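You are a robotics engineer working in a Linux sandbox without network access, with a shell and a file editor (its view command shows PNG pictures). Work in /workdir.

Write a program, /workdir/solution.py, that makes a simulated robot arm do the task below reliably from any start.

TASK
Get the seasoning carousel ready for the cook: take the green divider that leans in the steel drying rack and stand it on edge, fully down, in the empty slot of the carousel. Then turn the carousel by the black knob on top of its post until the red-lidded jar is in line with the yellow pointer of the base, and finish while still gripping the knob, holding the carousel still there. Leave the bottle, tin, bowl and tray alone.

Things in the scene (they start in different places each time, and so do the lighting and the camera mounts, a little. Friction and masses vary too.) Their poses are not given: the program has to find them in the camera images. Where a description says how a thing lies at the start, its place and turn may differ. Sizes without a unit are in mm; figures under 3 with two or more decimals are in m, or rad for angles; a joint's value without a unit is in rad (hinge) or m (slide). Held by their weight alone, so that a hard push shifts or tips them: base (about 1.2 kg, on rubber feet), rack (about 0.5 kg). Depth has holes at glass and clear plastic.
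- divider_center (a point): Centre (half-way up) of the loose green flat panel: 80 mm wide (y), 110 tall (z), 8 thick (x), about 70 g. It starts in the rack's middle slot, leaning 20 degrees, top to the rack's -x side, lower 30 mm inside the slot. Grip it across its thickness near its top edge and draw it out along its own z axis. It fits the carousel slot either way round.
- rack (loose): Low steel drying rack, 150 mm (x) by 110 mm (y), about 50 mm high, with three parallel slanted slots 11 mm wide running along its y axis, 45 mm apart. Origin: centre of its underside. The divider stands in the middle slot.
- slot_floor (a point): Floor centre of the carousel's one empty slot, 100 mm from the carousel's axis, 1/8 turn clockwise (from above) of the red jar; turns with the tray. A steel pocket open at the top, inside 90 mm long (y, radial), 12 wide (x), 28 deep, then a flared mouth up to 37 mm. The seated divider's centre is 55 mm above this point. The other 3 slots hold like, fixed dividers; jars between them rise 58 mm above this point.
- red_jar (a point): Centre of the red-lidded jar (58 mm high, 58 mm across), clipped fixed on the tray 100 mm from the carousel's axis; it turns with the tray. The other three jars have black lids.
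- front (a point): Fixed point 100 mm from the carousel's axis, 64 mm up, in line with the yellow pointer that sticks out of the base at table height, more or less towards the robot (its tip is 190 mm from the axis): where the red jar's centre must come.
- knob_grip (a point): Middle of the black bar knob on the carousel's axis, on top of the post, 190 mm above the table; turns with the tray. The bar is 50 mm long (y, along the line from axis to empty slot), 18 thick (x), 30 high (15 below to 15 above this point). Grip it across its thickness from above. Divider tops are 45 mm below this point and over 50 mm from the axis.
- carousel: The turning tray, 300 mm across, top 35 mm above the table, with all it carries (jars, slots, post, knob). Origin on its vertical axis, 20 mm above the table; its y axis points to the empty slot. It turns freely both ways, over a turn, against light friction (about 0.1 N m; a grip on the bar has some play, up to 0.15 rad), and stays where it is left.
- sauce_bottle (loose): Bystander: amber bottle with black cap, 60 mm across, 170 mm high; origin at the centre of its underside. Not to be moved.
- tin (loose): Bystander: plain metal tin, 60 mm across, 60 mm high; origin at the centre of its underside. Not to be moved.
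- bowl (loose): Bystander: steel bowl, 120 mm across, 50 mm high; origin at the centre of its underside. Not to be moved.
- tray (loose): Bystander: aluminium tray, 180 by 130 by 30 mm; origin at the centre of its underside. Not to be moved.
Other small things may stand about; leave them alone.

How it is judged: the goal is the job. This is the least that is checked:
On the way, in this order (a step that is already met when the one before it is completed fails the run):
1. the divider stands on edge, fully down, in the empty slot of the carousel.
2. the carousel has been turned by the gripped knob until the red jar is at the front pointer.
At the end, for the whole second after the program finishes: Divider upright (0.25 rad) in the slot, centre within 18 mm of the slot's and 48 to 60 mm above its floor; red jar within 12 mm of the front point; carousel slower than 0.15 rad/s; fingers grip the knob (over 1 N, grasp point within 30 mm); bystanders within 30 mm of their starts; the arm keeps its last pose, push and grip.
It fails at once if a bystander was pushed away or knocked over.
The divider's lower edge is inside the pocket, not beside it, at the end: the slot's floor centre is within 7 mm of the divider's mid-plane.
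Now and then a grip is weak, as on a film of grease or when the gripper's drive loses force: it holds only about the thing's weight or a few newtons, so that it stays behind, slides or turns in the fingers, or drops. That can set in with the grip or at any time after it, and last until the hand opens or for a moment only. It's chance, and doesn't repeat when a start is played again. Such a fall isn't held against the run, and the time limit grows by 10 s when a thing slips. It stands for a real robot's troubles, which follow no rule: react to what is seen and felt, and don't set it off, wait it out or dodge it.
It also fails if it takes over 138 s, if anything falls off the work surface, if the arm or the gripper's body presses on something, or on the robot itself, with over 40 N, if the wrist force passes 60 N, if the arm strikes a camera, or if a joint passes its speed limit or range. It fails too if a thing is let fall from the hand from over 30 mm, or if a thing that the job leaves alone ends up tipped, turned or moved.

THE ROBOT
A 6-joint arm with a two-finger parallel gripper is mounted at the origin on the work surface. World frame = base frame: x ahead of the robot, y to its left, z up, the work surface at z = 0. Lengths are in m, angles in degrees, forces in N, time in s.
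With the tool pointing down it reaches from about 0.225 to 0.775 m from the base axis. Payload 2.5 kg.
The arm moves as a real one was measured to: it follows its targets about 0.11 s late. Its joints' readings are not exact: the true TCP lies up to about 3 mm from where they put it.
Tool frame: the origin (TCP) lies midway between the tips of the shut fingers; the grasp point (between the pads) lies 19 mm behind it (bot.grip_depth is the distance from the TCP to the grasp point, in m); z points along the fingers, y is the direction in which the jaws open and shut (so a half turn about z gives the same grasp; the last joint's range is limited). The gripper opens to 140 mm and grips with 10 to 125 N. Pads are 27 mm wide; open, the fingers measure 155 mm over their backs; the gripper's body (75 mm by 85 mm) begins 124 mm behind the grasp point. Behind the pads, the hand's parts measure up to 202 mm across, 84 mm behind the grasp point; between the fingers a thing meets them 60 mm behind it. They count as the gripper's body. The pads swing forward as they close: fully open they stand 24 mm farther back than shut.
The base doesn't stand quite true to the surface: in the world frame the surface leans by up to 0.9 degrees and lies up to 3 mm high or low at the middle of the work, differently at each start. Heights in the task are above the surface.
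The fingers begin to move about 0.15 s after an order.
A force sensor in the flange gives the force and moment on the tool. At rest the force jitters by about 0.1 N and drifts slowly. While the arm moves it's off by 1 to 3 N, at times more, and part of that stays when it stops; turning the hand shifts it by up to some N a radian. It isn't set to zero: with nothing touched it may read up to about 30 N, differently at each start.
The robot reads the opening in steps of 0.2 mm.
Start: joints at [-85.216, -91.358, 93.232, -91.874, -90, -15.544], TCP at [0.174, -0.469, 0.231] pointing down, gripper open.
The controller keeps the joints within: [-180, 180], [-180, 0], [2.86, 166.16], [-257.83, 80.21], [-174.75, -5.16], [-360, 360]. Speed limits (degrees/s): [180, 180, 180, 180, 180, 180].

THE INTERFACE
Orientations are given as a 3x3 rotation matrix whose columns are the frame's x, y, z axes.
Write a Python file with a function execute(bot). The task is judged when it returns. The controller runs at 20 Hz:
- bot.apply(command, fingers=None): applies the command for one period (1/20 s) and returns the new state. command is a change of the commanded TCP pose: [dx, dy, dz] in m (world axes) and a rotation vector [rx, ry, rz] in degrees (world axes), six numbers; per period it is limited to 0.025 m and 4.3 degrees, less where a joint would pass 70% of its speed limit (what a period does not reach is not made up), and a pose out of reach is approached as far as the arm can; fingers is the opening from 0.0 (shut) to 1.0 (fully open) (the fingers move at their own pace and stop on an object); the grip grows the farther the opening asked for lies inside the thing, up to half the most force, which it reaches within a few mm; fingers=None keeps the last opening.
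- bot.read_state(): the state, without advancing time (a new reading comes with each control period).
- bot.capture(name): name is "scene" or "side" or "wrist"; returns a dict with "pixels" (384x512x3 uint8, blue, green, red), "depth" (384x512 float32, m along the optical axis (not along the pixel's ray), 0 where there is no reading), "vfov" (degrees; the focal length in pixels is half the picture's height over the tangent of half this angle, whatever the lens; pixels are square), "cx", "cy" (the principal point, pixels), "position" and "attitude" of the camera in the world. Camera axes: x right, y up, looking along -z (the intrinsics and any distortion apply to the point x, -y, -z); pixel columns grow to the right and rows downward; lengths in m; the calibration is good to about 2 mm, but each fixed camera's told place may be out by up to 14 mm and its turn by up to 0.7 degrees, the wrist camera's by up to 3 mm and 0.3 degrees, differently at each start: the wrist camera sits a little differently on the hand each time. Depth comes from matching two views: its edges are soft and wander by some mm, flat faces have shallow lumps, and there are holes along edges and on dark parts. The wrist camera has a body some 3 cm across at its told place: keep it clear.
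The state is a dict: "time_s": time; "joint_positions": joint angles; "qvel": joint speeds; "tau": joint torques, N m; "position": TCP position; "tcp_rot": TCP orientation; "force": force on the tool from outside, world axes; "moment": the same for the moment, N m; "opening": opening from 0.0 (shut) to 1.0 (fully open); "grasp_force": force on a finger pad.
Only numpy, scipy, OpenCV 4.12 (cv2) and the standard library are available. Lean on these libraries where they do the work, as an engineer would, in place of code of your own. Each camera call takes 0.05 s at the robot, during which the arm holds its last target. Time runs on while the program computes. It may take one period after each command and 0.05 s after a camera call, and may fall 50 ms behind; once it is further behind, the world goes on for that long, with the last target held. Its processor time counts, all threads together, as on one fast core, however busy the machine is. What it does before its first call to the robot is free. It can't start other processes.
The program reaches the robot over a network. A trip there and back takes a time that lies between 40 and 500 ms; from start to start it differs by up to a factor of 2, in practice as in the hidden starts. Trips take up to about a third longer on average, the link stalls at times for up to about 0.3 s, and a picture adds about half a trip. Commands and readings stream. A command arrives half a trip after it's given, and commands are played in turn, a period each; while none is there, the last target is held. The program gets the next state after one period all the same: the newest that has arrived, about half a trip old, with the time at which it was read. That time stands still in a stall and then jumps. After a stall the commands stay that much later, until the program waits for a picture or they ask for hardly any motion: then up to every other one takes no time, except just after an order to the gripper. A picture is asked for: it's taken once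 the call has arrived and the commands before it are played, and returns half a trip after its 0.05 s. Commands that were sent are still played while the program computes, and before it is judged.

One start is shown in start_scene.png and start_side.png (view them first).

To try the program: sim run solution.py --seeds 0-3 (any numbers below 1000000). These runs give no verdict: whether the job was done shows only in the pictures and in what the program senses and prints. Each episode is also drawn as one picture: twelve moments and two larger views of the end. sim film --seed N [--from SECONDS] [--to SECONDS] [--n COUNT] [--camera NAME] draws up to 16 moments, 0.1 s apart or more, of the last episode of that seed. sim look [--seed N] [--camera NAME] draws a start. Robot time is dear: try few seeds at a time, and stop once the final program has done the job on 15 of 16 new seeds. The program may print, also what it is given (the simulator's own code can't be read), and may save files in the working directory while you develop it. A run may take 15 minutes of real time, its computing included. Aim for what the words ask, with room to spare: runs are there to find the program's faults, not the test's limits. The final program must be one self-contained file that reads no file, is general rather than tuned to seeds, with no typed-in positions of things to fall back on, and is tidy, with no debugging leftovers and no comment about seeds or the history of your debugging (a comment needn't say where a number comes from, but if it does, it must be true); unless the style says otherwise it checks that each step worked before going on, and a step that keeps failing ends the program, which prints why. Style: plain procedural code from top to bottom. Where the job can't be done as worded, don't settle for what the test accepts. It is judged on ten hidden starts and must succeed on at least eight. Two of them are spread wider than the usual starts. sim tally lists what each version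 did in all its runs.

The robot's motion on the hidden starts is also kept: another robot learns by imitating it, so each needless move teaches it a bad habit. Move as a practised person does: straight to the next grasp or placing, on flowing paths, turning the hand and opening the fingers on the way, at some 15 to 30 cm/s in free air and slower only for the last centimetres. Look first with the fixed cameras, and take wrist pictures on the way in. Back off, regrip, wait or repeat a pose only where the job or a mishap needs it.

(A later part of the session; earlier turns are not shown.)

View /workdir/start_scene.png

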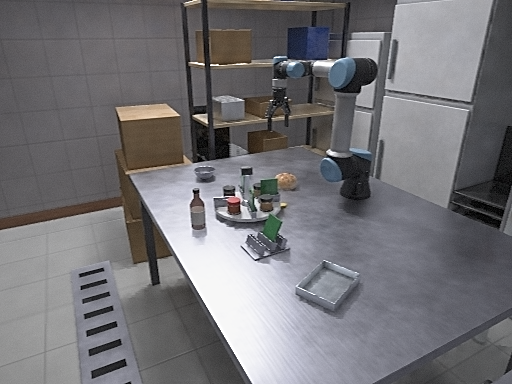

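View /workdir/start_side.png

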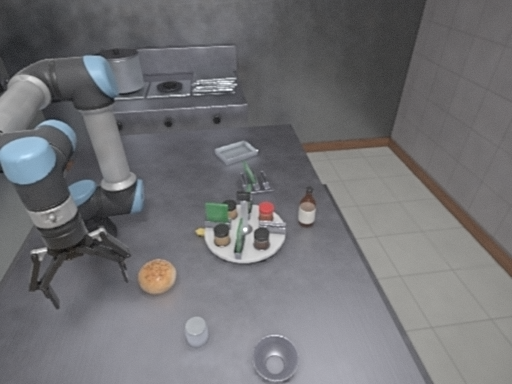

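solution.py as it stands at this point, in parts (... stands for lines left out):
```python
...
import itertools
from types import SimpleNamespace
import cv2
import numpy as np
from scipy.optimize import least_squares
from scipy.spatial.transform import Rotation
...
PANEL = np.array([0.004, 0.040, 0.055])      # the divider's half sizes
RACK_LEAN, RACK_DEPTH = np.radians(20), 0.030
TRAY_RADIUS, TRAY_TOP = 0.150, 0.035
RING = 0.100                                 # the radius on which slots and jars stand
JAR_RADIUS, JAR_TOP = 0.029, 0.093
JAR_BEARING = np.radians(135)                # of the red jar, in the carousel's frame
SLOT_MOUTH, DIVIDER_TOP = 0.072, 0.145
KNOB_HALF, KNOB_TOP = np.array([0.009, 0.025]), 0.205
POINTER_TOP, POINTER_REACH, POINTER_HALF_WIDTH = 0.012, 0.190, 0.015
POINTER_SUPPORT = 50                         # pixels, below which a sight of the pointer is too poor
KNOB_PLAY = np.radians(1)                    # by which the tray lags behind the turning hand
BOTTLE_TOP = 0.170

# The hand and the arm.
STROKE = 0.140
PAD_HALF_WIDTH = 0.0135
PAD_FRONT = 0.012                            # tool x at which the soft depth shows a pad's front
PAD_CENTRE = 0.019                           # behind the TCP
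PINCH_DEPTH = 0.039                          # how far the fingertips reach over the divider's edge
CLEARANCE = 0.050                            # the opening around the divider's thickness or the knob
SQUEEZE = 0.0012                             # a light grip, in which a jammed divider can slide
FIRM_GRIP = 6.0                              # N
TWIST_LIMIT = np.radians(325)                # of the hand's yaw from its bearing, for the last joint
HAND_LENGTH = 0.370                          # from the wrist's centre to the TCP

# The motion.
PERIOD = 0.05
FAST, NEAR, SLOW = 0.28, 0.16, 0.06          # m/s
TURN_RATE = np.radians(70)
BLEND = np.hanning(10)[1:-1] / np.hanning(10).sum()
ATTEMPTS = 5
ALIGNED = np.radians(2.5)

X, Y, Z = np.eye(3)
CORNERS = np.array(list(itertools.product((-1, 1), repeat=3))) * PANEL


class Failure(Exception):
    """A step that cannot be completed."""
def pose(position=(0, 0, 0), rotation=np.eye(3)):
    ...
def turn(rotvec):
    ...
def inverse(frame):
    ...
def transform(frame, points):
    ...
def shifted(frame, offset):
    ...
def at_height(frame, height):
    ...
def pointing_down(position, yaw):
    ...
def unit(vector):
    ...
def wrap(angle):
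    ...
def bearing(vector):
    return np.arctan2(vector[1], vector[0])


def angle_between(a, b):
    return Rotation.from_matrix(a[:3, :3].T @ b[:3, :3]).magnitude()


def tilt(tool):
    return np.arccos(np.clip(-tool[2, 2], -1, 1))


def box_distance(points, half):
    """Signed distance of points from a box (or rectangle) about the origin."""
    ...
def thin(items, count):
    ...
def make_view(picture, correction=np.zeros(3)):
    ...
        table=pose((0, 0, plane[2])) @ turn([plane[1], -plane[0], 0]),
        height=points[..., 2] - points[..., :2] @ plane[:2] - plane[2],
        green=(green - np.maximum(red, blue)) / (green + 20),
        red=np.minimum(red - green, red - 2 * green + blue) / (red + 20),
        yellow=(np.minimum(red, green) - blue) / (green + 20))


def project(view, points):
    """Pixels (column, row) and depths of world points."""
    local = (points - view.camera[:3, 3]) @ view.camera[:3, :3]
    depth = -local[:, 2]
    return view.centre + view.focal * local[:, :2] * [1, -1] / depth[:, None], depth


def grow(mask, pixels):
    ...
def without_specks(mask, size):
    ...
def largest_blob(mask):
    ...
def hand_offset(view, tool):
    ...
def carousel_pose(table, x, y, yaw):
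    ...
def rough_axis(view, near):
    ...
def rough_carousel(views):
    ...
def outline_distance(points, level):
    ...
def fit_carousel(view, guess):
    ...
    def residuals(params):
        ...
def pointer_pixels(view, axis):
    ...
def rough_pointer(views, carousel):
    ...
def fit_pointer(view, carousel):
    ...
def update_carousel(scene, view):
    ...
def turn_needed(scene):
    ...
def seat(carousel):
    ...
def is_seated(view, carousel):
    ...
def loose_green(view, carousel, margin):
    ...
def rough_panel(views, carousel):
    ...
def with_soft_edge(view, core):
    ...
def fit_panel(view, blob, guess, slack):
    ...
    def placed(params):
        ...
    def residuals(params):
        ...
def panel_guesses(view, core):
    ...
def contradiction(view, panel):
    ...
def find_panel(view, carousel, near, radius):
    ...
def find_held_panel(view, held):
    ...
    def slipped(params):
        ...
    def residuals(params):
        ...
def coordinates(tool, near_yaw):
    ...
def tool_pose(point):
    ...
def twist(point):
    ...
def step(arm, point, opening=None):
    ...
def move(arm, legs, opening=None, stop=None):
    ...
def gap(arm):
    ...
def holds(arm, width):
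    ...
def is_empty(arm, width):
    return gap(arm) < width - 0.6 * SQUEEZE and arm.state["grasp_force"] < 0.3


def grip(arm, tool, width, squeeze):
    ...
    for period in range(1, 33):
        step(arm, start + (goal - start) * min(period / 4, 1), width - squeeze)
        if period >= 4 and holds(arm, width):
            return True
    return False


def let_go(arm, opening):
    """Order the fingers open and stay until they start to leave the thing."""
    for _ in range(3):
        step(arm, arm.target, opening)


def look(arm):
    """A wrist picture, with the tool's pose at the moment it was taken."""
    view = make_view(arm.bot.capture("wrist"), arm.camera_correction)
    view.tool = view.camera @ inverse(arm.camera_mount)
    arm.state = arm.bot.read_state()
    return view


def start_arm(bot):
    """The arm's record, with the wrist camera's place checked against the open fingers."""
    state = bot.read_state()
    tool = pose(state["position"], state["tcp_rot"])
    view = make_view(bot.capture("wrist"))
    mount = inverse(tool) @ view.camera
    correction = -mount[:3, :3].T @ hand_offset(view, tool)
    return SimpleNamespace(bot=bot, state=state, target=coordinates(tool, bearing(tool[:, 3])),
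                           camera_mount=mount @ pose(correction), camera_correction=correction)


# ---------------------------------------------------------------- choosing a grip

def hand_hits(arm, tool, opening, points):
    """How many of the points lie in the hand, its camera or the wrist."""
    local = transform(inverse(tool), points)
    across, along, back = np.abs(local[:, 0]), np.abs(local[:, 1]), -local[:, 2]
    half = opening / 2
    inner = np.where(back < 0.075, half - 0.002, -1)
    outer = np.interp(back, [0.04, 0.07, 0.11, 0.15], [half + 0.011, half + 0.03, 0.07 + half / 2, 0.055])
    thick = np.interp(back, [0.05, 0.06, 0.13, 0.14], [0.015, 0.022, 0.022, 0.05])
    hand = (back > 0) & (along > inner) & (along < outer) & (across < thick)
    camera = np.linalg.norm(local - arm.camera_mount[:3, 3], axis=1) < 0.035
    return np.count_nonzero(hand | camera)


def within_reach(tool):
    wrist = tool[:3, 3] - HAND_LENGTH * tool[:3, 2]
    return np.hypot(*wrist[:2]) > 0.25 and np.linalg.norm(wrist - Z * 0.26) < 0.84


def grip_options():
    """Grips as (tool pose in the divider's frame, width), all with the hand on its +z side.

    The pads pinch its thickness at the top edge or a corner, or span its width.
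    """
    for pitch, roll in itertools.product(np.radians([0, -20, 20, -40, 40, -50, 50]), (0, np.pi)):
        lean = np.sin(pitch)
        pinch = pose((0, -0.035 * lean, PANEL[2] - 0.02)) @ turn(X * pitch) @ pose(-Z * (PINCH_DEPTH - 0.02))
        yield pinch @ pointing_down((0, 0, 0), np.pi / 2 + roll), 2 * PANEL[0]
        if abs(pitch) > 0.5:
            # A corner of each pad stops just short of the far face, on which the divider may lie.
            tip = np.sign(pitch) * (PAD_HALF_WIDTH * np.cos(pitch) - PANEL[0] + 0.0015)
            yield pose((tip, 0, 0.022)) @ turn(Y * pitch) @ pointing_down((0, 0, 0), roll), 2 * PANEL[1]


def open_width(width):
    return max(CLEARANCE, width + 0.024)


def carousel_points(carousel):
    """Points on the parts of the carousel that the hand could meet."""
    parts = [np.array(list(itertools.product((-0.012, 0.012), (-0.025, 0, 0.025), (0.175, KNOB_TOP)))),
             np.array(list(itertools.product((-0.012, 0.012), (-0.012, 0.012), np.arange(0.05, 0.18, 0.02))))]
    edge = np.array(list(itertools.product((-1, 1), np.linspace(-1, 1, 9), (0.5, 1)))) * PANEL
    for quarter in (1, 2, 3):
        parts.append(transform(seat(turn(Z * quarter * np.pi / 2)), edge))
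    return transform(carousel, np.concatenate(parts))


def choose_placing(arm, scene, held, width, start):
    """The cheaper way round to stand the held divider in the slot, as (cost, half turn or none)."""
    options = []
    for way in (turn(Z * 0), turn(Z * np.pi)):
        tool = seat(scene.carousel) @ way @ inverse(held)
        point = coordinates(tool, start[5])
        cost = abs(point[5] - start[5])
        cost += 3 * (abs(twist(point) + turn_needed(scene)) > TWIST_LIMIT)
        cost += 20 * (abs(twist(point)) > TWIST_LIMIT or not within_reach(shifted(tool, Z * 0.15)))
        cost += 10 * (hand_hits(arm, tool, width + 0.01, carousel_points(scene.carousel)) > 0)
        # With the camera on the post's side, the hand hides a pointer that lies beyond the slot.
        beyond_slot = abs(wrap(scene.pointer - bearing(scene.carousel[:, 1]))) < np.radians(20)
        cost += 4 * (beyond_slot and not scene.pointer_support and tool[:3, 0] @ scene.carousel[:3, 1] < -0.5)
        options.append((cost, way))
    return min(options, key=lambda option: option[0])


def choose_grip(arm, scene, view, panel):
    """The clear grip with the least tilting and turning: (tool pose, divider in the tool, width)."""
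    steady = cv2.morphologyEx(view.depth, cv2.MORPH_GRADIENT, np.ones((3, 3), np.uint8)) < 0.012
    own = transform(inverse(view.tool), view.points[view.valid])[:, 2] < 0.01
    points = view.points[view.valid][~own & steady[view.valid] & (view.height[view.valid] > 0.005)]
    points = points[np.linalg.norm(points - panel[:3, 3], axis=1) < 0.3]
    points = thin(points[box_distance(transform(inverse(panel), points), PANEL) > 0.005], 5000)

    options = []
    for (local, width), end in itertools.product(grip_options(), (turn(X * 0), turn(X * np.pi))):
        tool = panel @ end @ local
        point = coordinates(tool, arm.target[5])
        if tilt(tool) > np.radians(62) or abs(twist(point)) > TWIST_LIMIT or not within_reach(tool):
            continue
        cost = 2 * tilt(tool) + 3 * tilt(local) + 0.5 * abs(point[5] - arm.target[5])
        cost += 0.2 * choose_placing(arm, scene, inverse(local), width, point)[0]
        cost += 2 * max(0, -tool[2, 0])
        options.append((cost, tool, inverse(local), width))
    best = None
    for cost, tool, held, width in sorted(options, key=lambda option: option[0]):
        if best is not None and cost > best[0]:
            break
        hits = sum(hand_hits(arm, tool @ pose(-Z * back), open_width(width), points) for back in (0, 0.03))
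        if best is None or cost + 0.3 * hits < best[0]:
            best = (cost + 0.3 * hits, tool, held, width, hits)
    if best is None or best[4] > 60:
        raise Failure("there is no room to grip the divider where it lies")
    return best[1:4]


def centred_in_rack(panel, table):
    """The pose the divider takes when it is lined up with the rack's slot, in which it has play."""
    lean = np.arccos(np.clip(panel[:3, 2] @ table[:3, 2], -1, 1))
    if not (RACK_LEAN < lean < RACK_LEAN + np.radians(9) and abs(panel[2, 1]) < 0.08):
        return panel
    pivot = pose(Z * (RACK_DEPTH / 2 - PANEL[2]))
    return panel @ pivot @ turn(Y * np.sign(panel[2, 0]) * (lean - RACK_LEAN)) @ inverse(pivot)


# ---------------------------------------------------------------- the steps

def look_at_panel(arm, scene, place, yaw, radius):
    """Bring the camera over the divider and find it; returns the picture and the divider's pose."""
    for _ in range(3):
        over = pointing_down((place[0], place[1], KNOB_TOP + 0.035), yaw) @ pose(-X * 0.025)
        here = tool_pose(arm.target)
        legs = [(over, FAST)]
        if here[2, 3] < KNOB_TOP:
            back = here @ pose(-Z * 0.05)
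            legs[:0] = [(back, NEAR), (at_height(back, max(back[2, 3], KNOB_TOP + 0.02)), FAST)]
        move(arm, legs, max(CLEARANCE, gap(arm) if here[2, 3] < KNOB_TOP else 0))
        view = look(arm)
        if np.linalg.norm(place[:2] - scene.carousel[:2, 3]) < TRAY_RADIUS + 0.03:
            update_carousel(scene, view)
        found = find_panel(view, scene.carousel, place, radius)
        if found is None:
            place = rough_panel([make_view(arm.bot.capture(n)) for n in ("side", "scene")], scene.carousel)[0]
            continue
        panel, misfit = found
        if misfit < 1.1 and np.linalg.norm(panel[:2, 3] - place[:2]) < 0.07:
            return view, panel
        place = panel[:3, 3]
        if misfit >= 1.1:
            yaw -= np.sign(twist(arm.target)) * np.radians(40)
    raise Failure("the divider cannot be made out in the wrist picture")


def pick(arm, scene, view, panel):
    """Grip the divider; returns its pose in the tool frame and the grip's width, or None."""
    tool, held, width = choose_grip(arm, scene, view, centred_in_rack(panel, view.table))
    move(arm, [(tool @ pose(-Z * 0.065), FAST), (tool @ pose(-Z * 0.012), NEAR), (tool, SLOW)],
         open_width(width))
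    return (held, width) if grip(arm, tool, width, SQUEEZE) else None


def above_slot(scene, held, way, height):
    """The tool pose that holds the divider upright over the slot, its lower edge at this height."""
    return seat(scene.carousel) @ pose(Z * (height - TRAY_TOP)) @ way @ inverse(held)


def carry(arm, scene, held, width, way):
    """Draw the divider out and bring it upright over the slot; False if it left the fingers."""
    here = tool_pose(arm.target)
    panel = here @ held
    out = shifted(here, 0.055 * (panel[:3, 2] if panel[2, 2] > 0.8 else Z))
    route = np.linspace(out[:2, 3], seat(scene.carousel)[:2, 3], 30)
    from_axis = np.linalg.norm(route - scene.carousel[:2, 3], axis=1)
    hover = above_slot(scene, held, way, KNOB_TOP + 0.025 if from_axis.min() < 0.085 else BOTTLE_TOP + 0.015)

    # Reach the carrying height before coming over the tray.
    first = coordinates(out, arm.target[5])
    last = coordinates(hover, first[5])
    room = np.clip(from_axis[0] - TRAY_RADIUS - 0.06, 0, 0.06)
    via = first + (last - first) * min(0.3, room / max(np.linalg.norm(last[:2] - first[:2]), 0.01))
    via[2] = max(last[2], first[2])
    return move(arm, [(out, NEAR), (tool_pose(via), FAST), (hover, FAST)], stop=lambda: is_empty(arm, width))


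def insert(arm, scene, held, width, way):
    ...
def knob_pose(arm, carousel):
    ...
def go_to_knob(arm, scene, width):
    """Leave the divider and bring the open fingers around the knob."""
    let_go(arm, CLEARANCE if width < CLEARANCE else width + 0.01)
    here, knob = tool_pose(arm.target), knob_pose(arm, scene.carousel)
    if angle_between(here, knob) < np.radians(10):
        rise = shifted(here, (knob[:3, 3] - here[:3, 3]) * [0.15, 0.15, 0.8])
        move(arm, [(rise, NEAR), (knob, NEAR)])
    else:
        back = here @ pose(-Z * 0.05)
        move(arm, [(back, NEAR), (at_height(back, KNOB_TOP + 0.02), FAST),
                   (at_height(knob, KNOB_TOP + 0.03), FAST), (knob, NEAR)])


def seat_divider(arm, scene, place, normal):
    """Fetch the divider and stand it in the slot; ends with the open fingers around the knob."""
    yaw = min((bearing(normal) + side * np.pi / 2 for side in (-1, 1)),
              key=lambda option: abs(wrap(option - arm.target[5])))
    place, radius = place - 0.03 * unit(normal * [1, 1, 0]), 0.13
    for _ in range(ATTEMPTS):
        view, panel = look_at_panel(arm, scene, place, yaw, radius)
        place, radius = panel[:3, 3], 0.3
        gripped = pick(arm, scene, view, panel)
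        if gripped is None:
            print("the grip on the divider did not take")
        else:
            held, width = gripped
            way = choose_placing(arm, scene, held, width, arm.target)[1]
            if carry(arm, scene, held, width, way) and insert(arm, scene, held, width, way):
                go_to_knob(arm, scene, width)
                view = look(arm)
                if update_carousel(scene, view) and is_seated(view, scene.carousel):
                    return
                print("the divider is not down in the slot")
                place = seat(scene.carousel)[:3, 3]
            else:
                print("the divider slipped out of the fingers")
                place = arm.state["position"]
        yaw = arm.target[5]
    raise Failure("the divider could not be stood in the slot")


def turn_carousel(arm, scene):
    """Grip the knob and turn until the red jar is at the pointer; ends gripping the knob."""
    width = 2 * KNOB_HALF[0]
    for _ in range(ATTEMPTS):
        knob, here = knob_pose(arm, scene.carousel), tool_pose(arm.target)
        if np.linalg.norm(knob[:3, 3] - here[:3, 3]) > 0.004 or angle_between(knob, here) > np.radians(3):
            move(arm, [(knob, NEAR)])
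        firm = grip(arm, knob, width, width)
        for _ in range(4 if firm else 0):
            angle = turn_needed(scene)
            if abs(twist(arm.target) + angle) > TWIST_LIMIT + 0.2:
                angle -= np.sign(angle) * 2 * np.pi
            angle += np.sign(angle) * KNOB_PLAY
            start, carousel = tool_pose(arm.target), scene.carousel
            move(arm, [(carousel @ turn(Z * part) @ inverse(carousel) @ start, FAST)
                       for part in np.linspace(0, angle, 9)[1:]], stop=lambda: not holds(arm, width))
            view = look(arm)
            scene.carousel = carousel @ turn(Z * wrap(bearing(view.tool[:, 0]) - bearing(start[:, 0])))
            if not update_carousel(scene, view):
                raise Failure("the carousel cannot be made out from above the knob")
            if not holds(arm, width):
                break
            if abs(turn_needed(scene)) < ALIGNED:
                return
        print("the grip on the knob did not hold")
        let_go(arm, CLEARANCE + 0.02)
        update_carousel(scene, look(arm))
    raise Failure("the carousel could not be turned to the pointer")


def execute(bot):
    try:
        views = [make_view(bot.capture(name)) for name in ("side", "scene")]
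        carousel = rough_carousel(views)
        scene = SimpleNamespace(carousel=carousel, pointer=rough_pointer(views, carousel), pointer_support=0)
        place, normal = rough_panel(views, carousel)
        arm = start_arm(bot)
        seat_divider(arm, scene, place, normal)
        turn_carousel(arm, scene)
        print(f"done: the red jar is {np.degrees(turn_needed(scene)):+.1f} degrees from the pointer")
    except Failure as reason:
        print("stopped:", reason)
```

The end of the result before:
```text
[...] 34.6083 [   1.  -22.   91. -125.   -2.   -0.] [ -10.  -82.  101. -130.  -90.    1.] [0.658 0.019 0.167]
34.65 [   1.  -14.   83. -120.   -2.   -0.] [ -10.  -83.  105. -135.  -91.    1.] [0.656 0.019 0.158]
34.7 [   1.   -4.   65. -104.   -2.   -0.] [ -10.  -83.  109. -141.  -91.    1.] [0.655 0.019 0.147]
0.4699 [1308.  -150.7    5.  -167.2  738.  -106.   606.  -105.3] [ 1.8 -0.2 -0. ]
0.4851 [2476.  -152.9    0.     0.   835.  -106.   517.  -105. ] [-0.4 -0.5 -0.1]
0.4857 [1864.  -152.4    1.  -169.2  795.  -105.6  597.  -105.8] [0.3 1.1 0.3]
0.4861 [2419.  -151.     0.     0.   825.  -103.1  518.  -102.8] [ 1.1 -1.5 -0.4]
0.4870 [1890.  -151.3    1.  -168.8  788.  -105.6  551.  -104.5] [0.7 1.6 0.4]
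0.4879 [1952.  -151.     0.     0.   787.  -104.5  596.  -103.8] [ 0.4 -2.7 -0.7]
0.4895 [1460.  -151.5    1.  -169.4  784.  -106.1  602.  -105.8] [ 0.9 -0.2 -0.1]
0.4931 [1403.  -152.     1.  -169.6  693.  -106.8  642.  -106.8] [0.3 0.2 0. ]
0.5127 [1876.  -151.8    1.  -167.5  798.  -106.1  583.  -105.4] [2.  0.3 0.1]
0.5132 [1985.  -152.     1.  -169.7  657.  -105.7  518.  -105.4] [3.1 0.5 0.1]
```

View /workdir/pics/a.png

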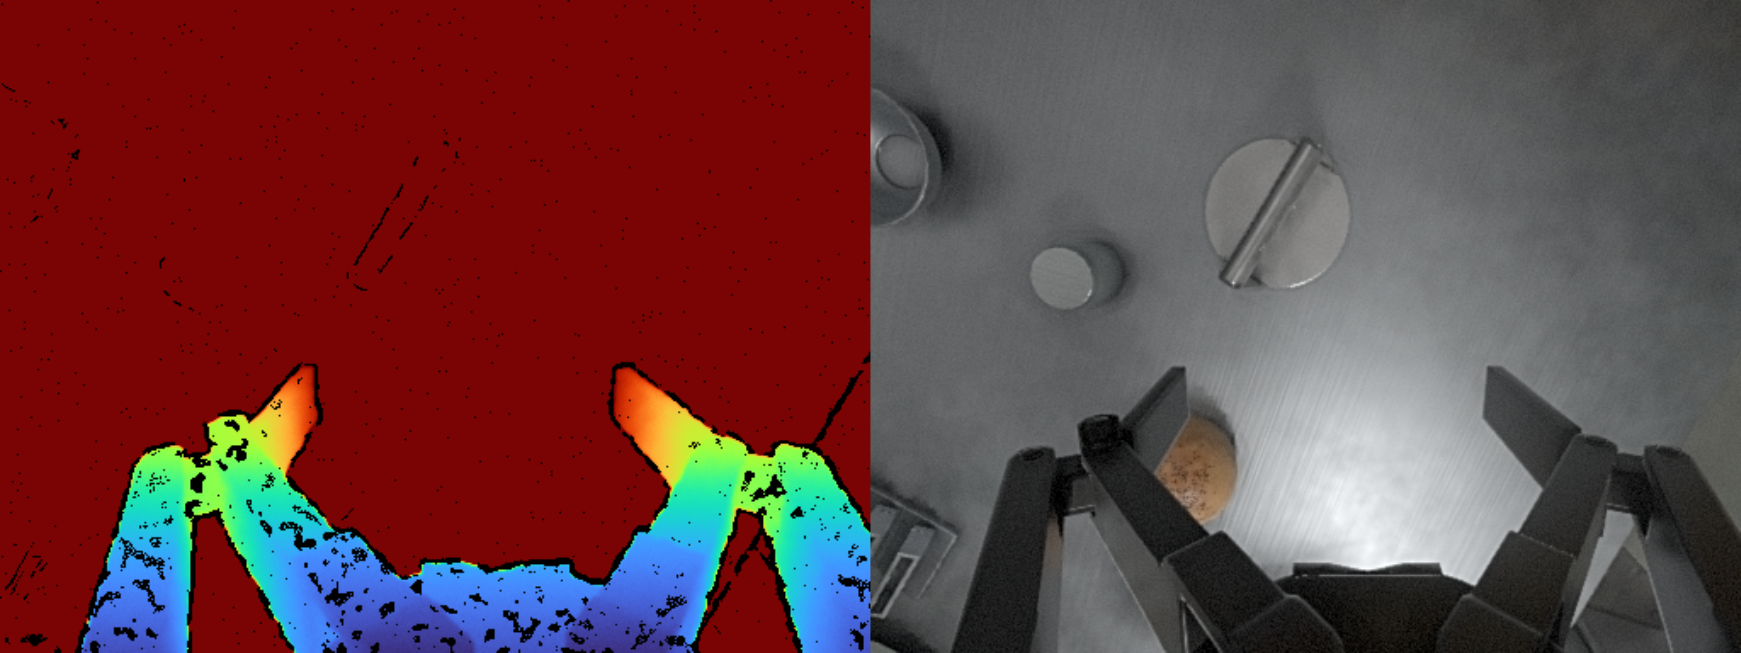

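```bash
cd /workdir; python3 - <<'E'
exec(open('ed.py').read())
between('SQUEEZE =','# The motion','''PINCH_SQUEEZE, SPAN_SQUEEZE = 0.0012, 0.003  # light grips, in which a jammed divider can give way
FIRM_GRIP = 6.0                              # N
SHOULDER_HEIGHT, UPPER_ARM, FOREARM = 0.1625, 0.425, 0.3922
WRIST_OFFSET, WRIST_LINK, HAND_LENGTH = 0.1333, 0.0997, 0.3433
JOINT_LOW = np.radians([-170, -170, 12, -245, -165])     # of the first five joints, with a margin
JOINT_HIGH = np.radians([170, -10, 155, 70, -15])
TWIST_LIMIT = np.radians(325)                # of the hand's yaw from its bearing, for the last joint

''')
rep("TURN_RATE = np.radians(70)","TURN_RATE, JOINT_RATE = np.radians(70), np.radians(105)")
between('def step(','def gap','''def wrist_links(tool):
    """The ends of the wrist's links, from the forearm to the hand, and the shoulder's axis."""
    wrist = tool[:3, 3] - HAND_LENGTH * tool[:3, 2]
    base = bearing(wrist) - np.arcsin(min(1, WRIST_OFFSET / np.hypot(*wrist[:2])))
    across = np.array([-np.sin(base), np.cos(base), 0])
    knee = wrist - WRIST_LINK * unit(np.cross(tool[:3, 2], across))
    return np.array([knee - WRIST_OFFSET * across, knee, wrist]), across


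def joints(tool):
    """The joint angles for a tool pose, the last one up to whole turns."""
    links, across = wrist_links(tool)
    out, link = np.cross(across, Z), unit(links[2] - links[1])
    ahead, up = links[0] @ out, links[0, 2] - SHOULDER_HEIGHT
    cosine = (ahead ** 2 + up ** 2 - UPPER_ARM ** 2 - FOREARM ** 2) / (2 * UPPER_ARM * FOREARM)
    elbow = np.arccos(np.clip(cosine, -1, 1))
    shoulder = -np.arctan2(up, ahead) - np.arctan2(FOREARM * np.sin(elbow), UPPER_ARM + FOREARM * np.cos(elbow))
    return np.array([bearing(out), shoulder, elbow, -np.pi / 2 - np.arctan2(link[2], link @ out) - shoulder - elbow,
                     -np.arccos(tool[:3, 2] @ across), -bearing(link @ tool[:3, :3])])


def within_reach(tool):
    angles = joints(tool)[:5]
    return np.all((angles > JOINT_LOW) & (angles < JOINT_HIGH))


def step(arm, point, opening=None):
    change = tool_pose(point)[:3, :3] @ tool_pose(arm.target)[:3, :3].T
    command = np.r_[point[:3] - arm.target[:3], Rotation.from_matrix(change).as_rotvec(degrees=True)]
    arm.state = arm.bot.apply(command, None if opening is None else opening / STROKE)
    arm.target = point
    if arm.state["grasp_force"] > TOUCH:
        arm.last_touch = arm.state["position"]


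def move(arm, legs, opening=None, stop=None):
    """Flow through legs of (tool pose, speed), rounding the corners; False if stop() cut it short."""
    points, speeds = [arm.target], []
    for tool, speed in legs:
        points.extend(np.linspace(points[-1], coordinates(tool, points[-1][5]), 7)[1:])
        speeds.extend([speed] * 6)
    changes = np.diff(points, axis=0)
    swings = wrap(np.diff([joints(tool_pose(point)) for point in points], axis=0))
    durations = np.max([np.linalg.norm(changes[:, :3], axis=1) / speeds,
                        np.linalg.norm(changes[:, 3:], axis=1) / TURN_RATE,
                        np.abs(swings).max(1) / JOINT_RATE], axis=0)
    times = np.r_[0, np.cumsum(durations + 1e-6)]
    ticks = np.linspace(0, times[-1], int(np.ceil(times[-1] / PERIOD)) + 1)
    strides = [np.convolve(np.diff(np.interp(ticks, times, column)), BLEND) for column in np.array(points).T]
    for stride in np.array(strides).T:
        step(arm, arm.target + stride, opening)
        if stop is not None and stop():
            for share in (0.6, 0.25):
                step(arm, arm.target + share * stride)
            return False
    return True


''')
rep('FIRM_GRIP = 6.0                              # N','TOUCH, FIRM_GRIP = 0.3, 6.0                  # N on a pad')
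rep('gap(arm) < width - 0.6 * SQUEEZE and arm.state["grasp_force"] < 0.3','gap(arm) < width - 0.6 * PINCH_SQUEEZE and arm.state["grasp_force"] < TOUCH')
rep('''    arm.state = arm.bot.read_state()
    return view
''','''    arm.state = arm.bot.read_state()
    # The controller drops what it cannot reach; if the arm stays off its target, go on from where it is.
    for _ in range(12):
        reached, target = pose(arm.state["position"], arm.state["tcp_rot"]), tool_pose(arm.target)
        if is_near(reached, target, 0.005, np.radians(2)):
            return view
        step(arm, arm.target)
    arm.target = coordinates(reached, arm.target[5])
    return view
''')
rep('''def tilt(tool)''','''def is_near(a, b, distance, angle):
    return np.linalg.norm(a[:3, 3] - b[:3, 3]) < distance and angle_between(a, b) < angle


def tilt(tool)''')
rep('''        knob, here = knob_pose(arm, scene.carousel), tool_pose(arm.target)
        if np.linalg.norm(knob[:3, 3] - here[:3, 3]) > 0.004 or angle_between(knob, here) > np.radians(3):
''','''        knob = knob_pose(arm, scene.carousel)
        if not is_near(knob, tool_pose(arm.target), 0.004, np.radians(3)):
''')
rep('''state=state, target=coordinates(tool, bearing(tool[:, 3])),
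''','''state=state, target=coordinates(tool, bearing(tool[:, 3])), last_touch=None,
''')
between('def hand_hits','def choose_placing','''def hand_hits(arm, tool, opening, points):
    """How many of the points lie in the hand, its camera or the wrist."""
    local = transform(inverse(tool), points)
    across, along, back = np.abs(local[:, 0]), np.abs(local[:, 1]), -local[:, 2]
    half = opening / 2
    inner = np.where(back < 0.075, half - 0.002, -1)
    outer = np.interp(back, [0.05, 0.07, 0.10, 0.17], [half + 0.01, half + 0.03, 0.065 + 0.6 * half, 0.055])
    thick = np.interp(back, [0.05, 0.06, 0.13, 0.14], [0.015, 0.022, 0.022, 0.05])
    hit = (back > 0) & (back < HAND_LENGTH) & (along > inner) & (along < outer) & (across < thick)
    hit |= np.linalg.norm(local - arm.camera_mount[:3, 3], axis=1) < 0.04
    for joint in wrist_links(tool)[0]:
        hit |= np.linalg.norm(points - joint, axis=1) < 0.085
    return np.count_nonzero(hit)


def grip_options():
    """Grips as (tool pose in the divider's frame, width), all with the hand on its +z side.

    The pads pinch its thickness at the top edge or a corner, or span its width if it lies flat.
    """
    for pitch, roll in itertools.product(np.radians([0, -20, 20, -40, 40, -50, 50]), (0, np.pi)):
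        pads = pose((0, -0.035 * np.sin(pitch), PANEL[2] - PINCH_DEPTH + PAD_CENTRE)) @ turn(X * pitch)
        yield pads @ pointing_down(-Z * PAD_CENTRE, np.pi / 2 + roll), 2 * PANEL[0]
        if abs(pitch) > np.radians(30):
            # A corner of each pad stops just short of the face that the divider lies on.
            tip = np.sign(pitch) * (PAD_HALF_WIDTH * np.cos(pitch) - PANEL[0] + 0.0022)
            tips = pose((tip, 0, 0.022)) @ turn(Y * pitch)
            yield tips @ pointing_down(-Z * SPAN_SETBACK, roll), 2 * PANEL[1]


def is_pinch(width):
    return width < PANEL[1]


def open_width(width):
    return CLEARANCE if is_pinch(width) else width + 0.02


def way_out(tool):
    """The steepest direction in which the hand can come and go without moving along its jaws."""
    return unit(Z - tool[2, 1] * tool[:3, 1])


def lattice(*spans):
    """Points about 8 mm apart that fill a box, given as a (low, high) for each axis."""
    return np.array(list(itertools.product(*(np.linspace(a, b, round((b - a) / 0.008) + 1) for a, b in spans))))


def carousel_points(carousel):
    """Points on the knob, the post, the lids and the fixed dividers."""
    lid = lattice((-JAR_RADIUS, JAR_RADIUS), (-JAR_RADIUS, JAR_RADIUS), (JAR_TOP, JAR_TOP))
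    lid = lid[np.hypot(lid[:, 0], lid[:, 1]) < JAR_RADIUS] + [0, RING, 0]
    divider = lattice((-PANEL[0], PANEL[0]), (RING - PANEL[1], RING + PANEL[1]), (JAR_TOP, DIVIDER_TOP))
    parts = [lattice(*((-half, half) for half in KNOB_HALF), (KNOB_TOP - 0.03, KNOB_TOP)),
             lattice((-0.01, 0.01), (-0.01, 0.01), (JAR_TOP, KNOB_TOP - 0.03))]
    parts += [transform(turn(Z * (quarter + 0.5) * np.pi / 2), lid) for quarter in range(4)]
    parts += [transform(turn(Z * quarter * np.pi / 2), divider) for quarter in (1, 2, 3)]
    return transform(carousel, np.concatenate(parts))


def solid_points(view, low, high):
    """The points between two heights, without those that float along depth edges."""
    jump = cv2.morphologyEx(view.depth, cv2.MORPH_GRADIENT, np.ones((3, 3), np.uint8))
    return view.points[view.valid & (jump < 0.03 * view.depth) & (view.height > low) & (view.height < high)]


def tall_bystanders(views, carousel, divider):
    """Points on the tall things around, from the fixed cameras."""
    points = np.concatenate([solid_points(view, 0.07, KNOB_TOP) for view in views])
    for centre, radius in ((carousel[:2, 3], TRAY_RADIUS + 0.03), (divider[:2], 0.09), (np.zeros(2), 0.25)):
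        points = points[np.linalg.norm(points[:, :2] - centre, axis=1) > radius]
    return points


''')
rep("PINCH_DEPTH = 0.039 ","SPAN_SETBACK = 0.006                         # of the fingertips from the TCP, when open 80 mm\nPINCH_DEPTH = 0.039 ")
rep('''        cost += 10 * (hand_hits(arm, tool, width + 0.01, carousel_points(scene.carousel)) > 0)
''','''        cost += min(hand_hits(arm, tool, width + 0.01, obstacles), 15)
''')
rep('''def choose_placing(arm, scene, held, width, start):
    """The cheaper way round to stand the held divider in the slot, as (cost, half turn or none)."""
    options = []
    for way in (turn(Z * 0), turn(Z * np.pi)):''','''def choose_placing(arm, scene, held, width, start):
    """The cheaper way round to stand the held divider in the slot, as (cost, half turn or none)."""
    obstacles = np.r_[carousel_points(scene.carousel), scene.bystanders]
    options = []
    for way in (np.eye(4), turn(Z * np.pi)):''')
between('def choose_grip','def centred_in_rack','''def choose_grip(arm, scene, view, panel):
    """The clear grip with the least tilting and turning: (tool pose, divider in the tool, width)."""
    points = solid_points(view, 0.005, KNOB_TOP + 0.01)
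    points = points[(np.linalg.norm(points - panel[:3, 3], axis=1) < 0.25)
                    & (box_distance(transform(inverse(panel), points), PANEL) > 0.005)]
    points = np.r_[thin(points, 6000), carousel_points(scene.carousel), scene.bystanders]

    options = []
    for (local, width), end in itertools.product(grip_options(), (np.eye(4), turn(X * np.pi))):
        tool = panel @ end @ local
        point = coordinates(tool, arm.target[5])
        if tilt(tool) < np.radians(65) and abs(twist(point)) < TWIST_LIMIT and within_reach(tool):
            cost = 2 * tilt(tool) + 3 * tilt(local) + 0.5 * abs(point[5] - arm.target[5]) + max(0, -tool[2, 0])
            options.append((cost, tool, inverse(local), width, point))
    best_cost, best = MOST_COST, None
    for cost, tool, held, width, point in sorted(options, key=lambda option: option[0]):
        if cost > best_cost:
            break
        cost += 0.2 * choose_placing(arm, scene, held, width, point)[0]
        cost += 0.3 * sum(hand_hits(arm, shifted(tool, way_out(tool) * distance), open_width(width), points)
                          for distance in (0, 0.025, 0.05, 0.09))
        if cost < best_cost:
            best_cost, best = cost, (tool, held, width)
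    if best is None:
        raise Failure("there is no room to grip the divider where it lies")
    return best


''')
rep("ATTEMPTS = 5\n","ATTEMPTS = 5\nMOST_COST = 25                               # of a grip that is still worth trying\n")
between('def look_at_panel','def above_slot','''def look_at_panel(arm, scene, place, yaw, radius):
    """Bring the camera over the divider and find it; returns the picture and the divider's pose."""
    for _ in range(ATTEMPTS):
        spot = unit(place[:2]) * np.clip(np.linalg.norm(place[:2]), 0.3, 0.7)
        legs = [(pointing_down((*spot, KNOB_TOP + 0.035), yaw) @ pose(-X * 0.025), FAST)]
        here = tool_pose(arm.target)
        if here[2, 3] < KNOB_TOP:
            legs.insert(0, (shifted(here, way_out(here) * (KNOB_TOP + 0.025 - here[2, 3])), FAST))
        move(arm, legs, CLEARANCE if len(legs) == 1 else max(CLEARANCE, gap(arm)))
        view = look(arm)
        if np.linalg.norm(place[:2] - scene.carousel[:2, 3]) < TRAY_RADIUS + 0.03:
            update_carousel(scene, view)
        found = find_panel(view, scene.carousel, place, radius)
        if found is None:
            place = rough_panel(fixed_views(arm.bot), scene.carousel)[0]
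            continue
        panel, misfit = found
        overhead = np.linalg.norm(panel[:2, 3] - place[:2]) < 0.1
        if overhead and misfit < 1:
            return view, panel
        place = panel[:3, 3]
        if overhead:
            yaw -= np.copysign(np.radians(50), twist(arm.target))
    raise Failure("the divider cannot be made out in the wrist picture")


def pick(arm, scene, view, panel):
    """Grip the divider; returns its pose in the tool frame and the grip's width, or None."""
    tool, held, width = choose_grip(arm, scene, view, centred_in_rack(panel, view.table))
    run_in = 0.065 if tilt(tool) < np.radians(30) else 0.14
    move(arm, [(shifted(tool, way_out(tool) * run_in), FAST), (shifted(tool, way_out(tool) * 0.012), NEAR),
               (tool, SLOW)], open_width(width))
    for _ in range(2):
        if grip(arm, tool, width, PINCH_SQUEEZE if is_pinch(width) else SPAN_SQUEEZE):
            return held, width
        let_go(arm, open_width(width), 12)
    return None


''')
rep('''def let_go(arm, opening):
    """Order the fingers open and stay until they start to leave the thing."""
    for _ in range(3):''','''def let_go(arm, opening, periods=3):
    """Order the fingers open and stay, by default only until they start to leave the thing."""
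    for _ in range(periods):''')
rep('''    panel = here @ held
    out = shifted(here, 0.055 * (panel[:3, 2] if panel[2, 2] > 0.8 else Z))
''','''    out = shifted(here, 0.055 * way_out(here))
''')
rep('''    room = np.clip(from_axis[0] - TRAY_RADIUS - 0.06, 0, 0.06)
''','''    room = np.clip(from_axis[0] - TRAY_RADIUS - 0.06, 0, 0.06) if tilt(here) < np.radians(30) else 0
''')
rep("CLEARANCE if width < CLEARANCE else width + 0.01","CLEARANCE if is_pinch(width) else width + 0.01")
rep('''        back = here @ pose(-Z * 0.05)
        move(arm, [(back, NEAR), (at_height(back, KNOB_TOP + 0.02), FAST),
                   (at_height(knob, KNOB_TOP + 0.03), FAST), (knob, NEAR)])''','''        move(arm, [(at_height(here, KNOB_TOP + 0.025), NEAR), (at_height(knob, KNOB_TOP + 0.03), FAST),
                   (knob, NEAR)])''')
rep('place = arm.state["position"]','place = arm.last_touch')
rep('''        let_go(arm, CLEARANCE + 0.02)
''','''        let_go(arm, CLEARANCE + 0.02, 8)
''')
rep('''        views = [make_view(bot.capture(name)) for name in ("side", "scene")]
        carousel = rough_carousel(views)
        scene = SimpleNamespace(carousel=carousel, pointer=rough_pointer(views, carousel), pointer_support=0)
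        place, normal = rough_panel(views, carousel)
''','''        views = fixed_views(bot)
        carousel = rough_carousel(views)
        place, normal = rough_panel(views, carousel)
        scene = SimpleNamespace(carousel=carousel, pointer=rough_pointer(views, carousel), pointer_support=0,
                                bystanders=tall_bystanders(views, carousel, place))
''')
rep('''def project(''','''def fixed_views(bot):
    return [make_view(bot.capture(name)) for name in ("side", "scene")]


def project(''')
save()
E
cat > mk.sh <<'E'
(cat solution.py tail.py; echo "WIDTH,DELAY,LEN,SLACK=$2"; cat fault.py) > $1
E
sh mk.sh f2.py 0.008,30,6,0.010;sim run f2.py --seeds 4-5
```

```text
seed 4: ran (22.35 s, 0.28 s of it while the program computed)
  peaks (forces smoothed over 0.04 s; joint_speed as a share of its limit): {'wrist_N': 2.98, 'joint_speed': 0.58}
  printed:
    tag 0.4861_-0.9697
      1.2 rough_pointer (159.0, [552.4, -236.3], 15.2)
      5.8 find_panel ([621.0, 169.6, 70.7], 'lean', 25.6, 'misfit', 0.59, 'from', [583.5, 184.0, 93.1])
      5.8 choose_grip ([619.4, 169.9, 87.3], 19.8, 0.008)
      7.9 grip (True, 7.5, 18.5)
      9.4 FAULT
    the divider slipped out of the fingers
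     12.7 find_panel ([743.6, -6.9, 6.7], 'lean', 89.8, 'misfit', 0.65, 'from', [625.6, -20.6, 256.0])
     14.1 find_panel ([743.6, -6.0, 6.7], 'lean', 89.9, 'misfit', 0.58, 'from', [743.6, -6.9, 6.7])
     14.1 choose_grip ([726.2, -1.0, 9.0], 39.9, 0.08)
     16.9 grip (True, 78.0, 23.7)
     20.9 update_carousel (False, [552.4, -236.3, 0.0], 'yaw', 15.2, 'ptr', 159.0, 0.0, 'need', 98.8)
    stopped: the carousel cannot be made out from above the slot
     20.9 end [-8.8, -75.2, 95.8, -136.4, -134.4, 55.4] 24.892811792490193
seed 5: stopped at 21.56 s: the arm or the gripper's body pressed on something with over 40 N (gripper body on carousel_c41) (21.56 s, 0.36 s of it while the program computed)
  peaks (forces smoothed over 0.04 s; joint_speed as a share of its limit): {'wrist_N': 49.84, 'joint_speed': 0.6}
  printed:
    tag 0.4879_-0.9937
      1.2 rough_pointer (170.5, [582.9, 159.4], 73.6)
      4.8 find_panel ([491.2, -57.8, 68.3], 'lean', 25.7, 'misfit', 0.6, 'from', [451.5, -51.4, 87.5])
      4.8 choose_grip ([489.6, -57.5, 84.9], 19.8, 0.008)
      6.8 grip (True, 7.5, 17.8)
      8.3 FAULT
    the divider slipped out of the fingers
     11.1 update_carousel (True, [575.8, 164.6, 3.8], 'yaw', 77.8, 'ptr', 171.7, 127.0, 'need', 49.0)
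     11.2 find_panel ([552.3, 170.7, 77.9], 'lean', 89.8, 'misfit', 0.57, 'from', [521.6, 57.3, 301.1])
     12.7 update_carousel (True, [576.2, 165.6, 4.1], 'yaw', 77.9, 'ptr', 171.1, 120.0, 'need', 48.2)
     12.8 find_panel ([553.1, 172.2, 78.5], 'lean', 89.5, 'misfit', 0.57, 'from', [552.3, 170.7, 77.9])
     12.8 choose_grip ([559.4, 191.7, 88.7], 50.6, 0.008)
     15.7 grip (True, 7.5, 17.8)
     19.6 update_carousel (True, [588.5, 160.2, 4.2], 'yaw', 77.1, 'ptr', 171.1, 120.0, 'need', 49.0)
     19.6 find_held_panel ([-0.0, -1.0, 3.1], [-0.2, 0.0, -0.0])
    the divider met something on its way into the slot
seed 4 drawn, picture: /workdir/pics/film_28_4.png
seed 5 drawn, picture: /workdir/pics/film_28_5.png
2 run
```

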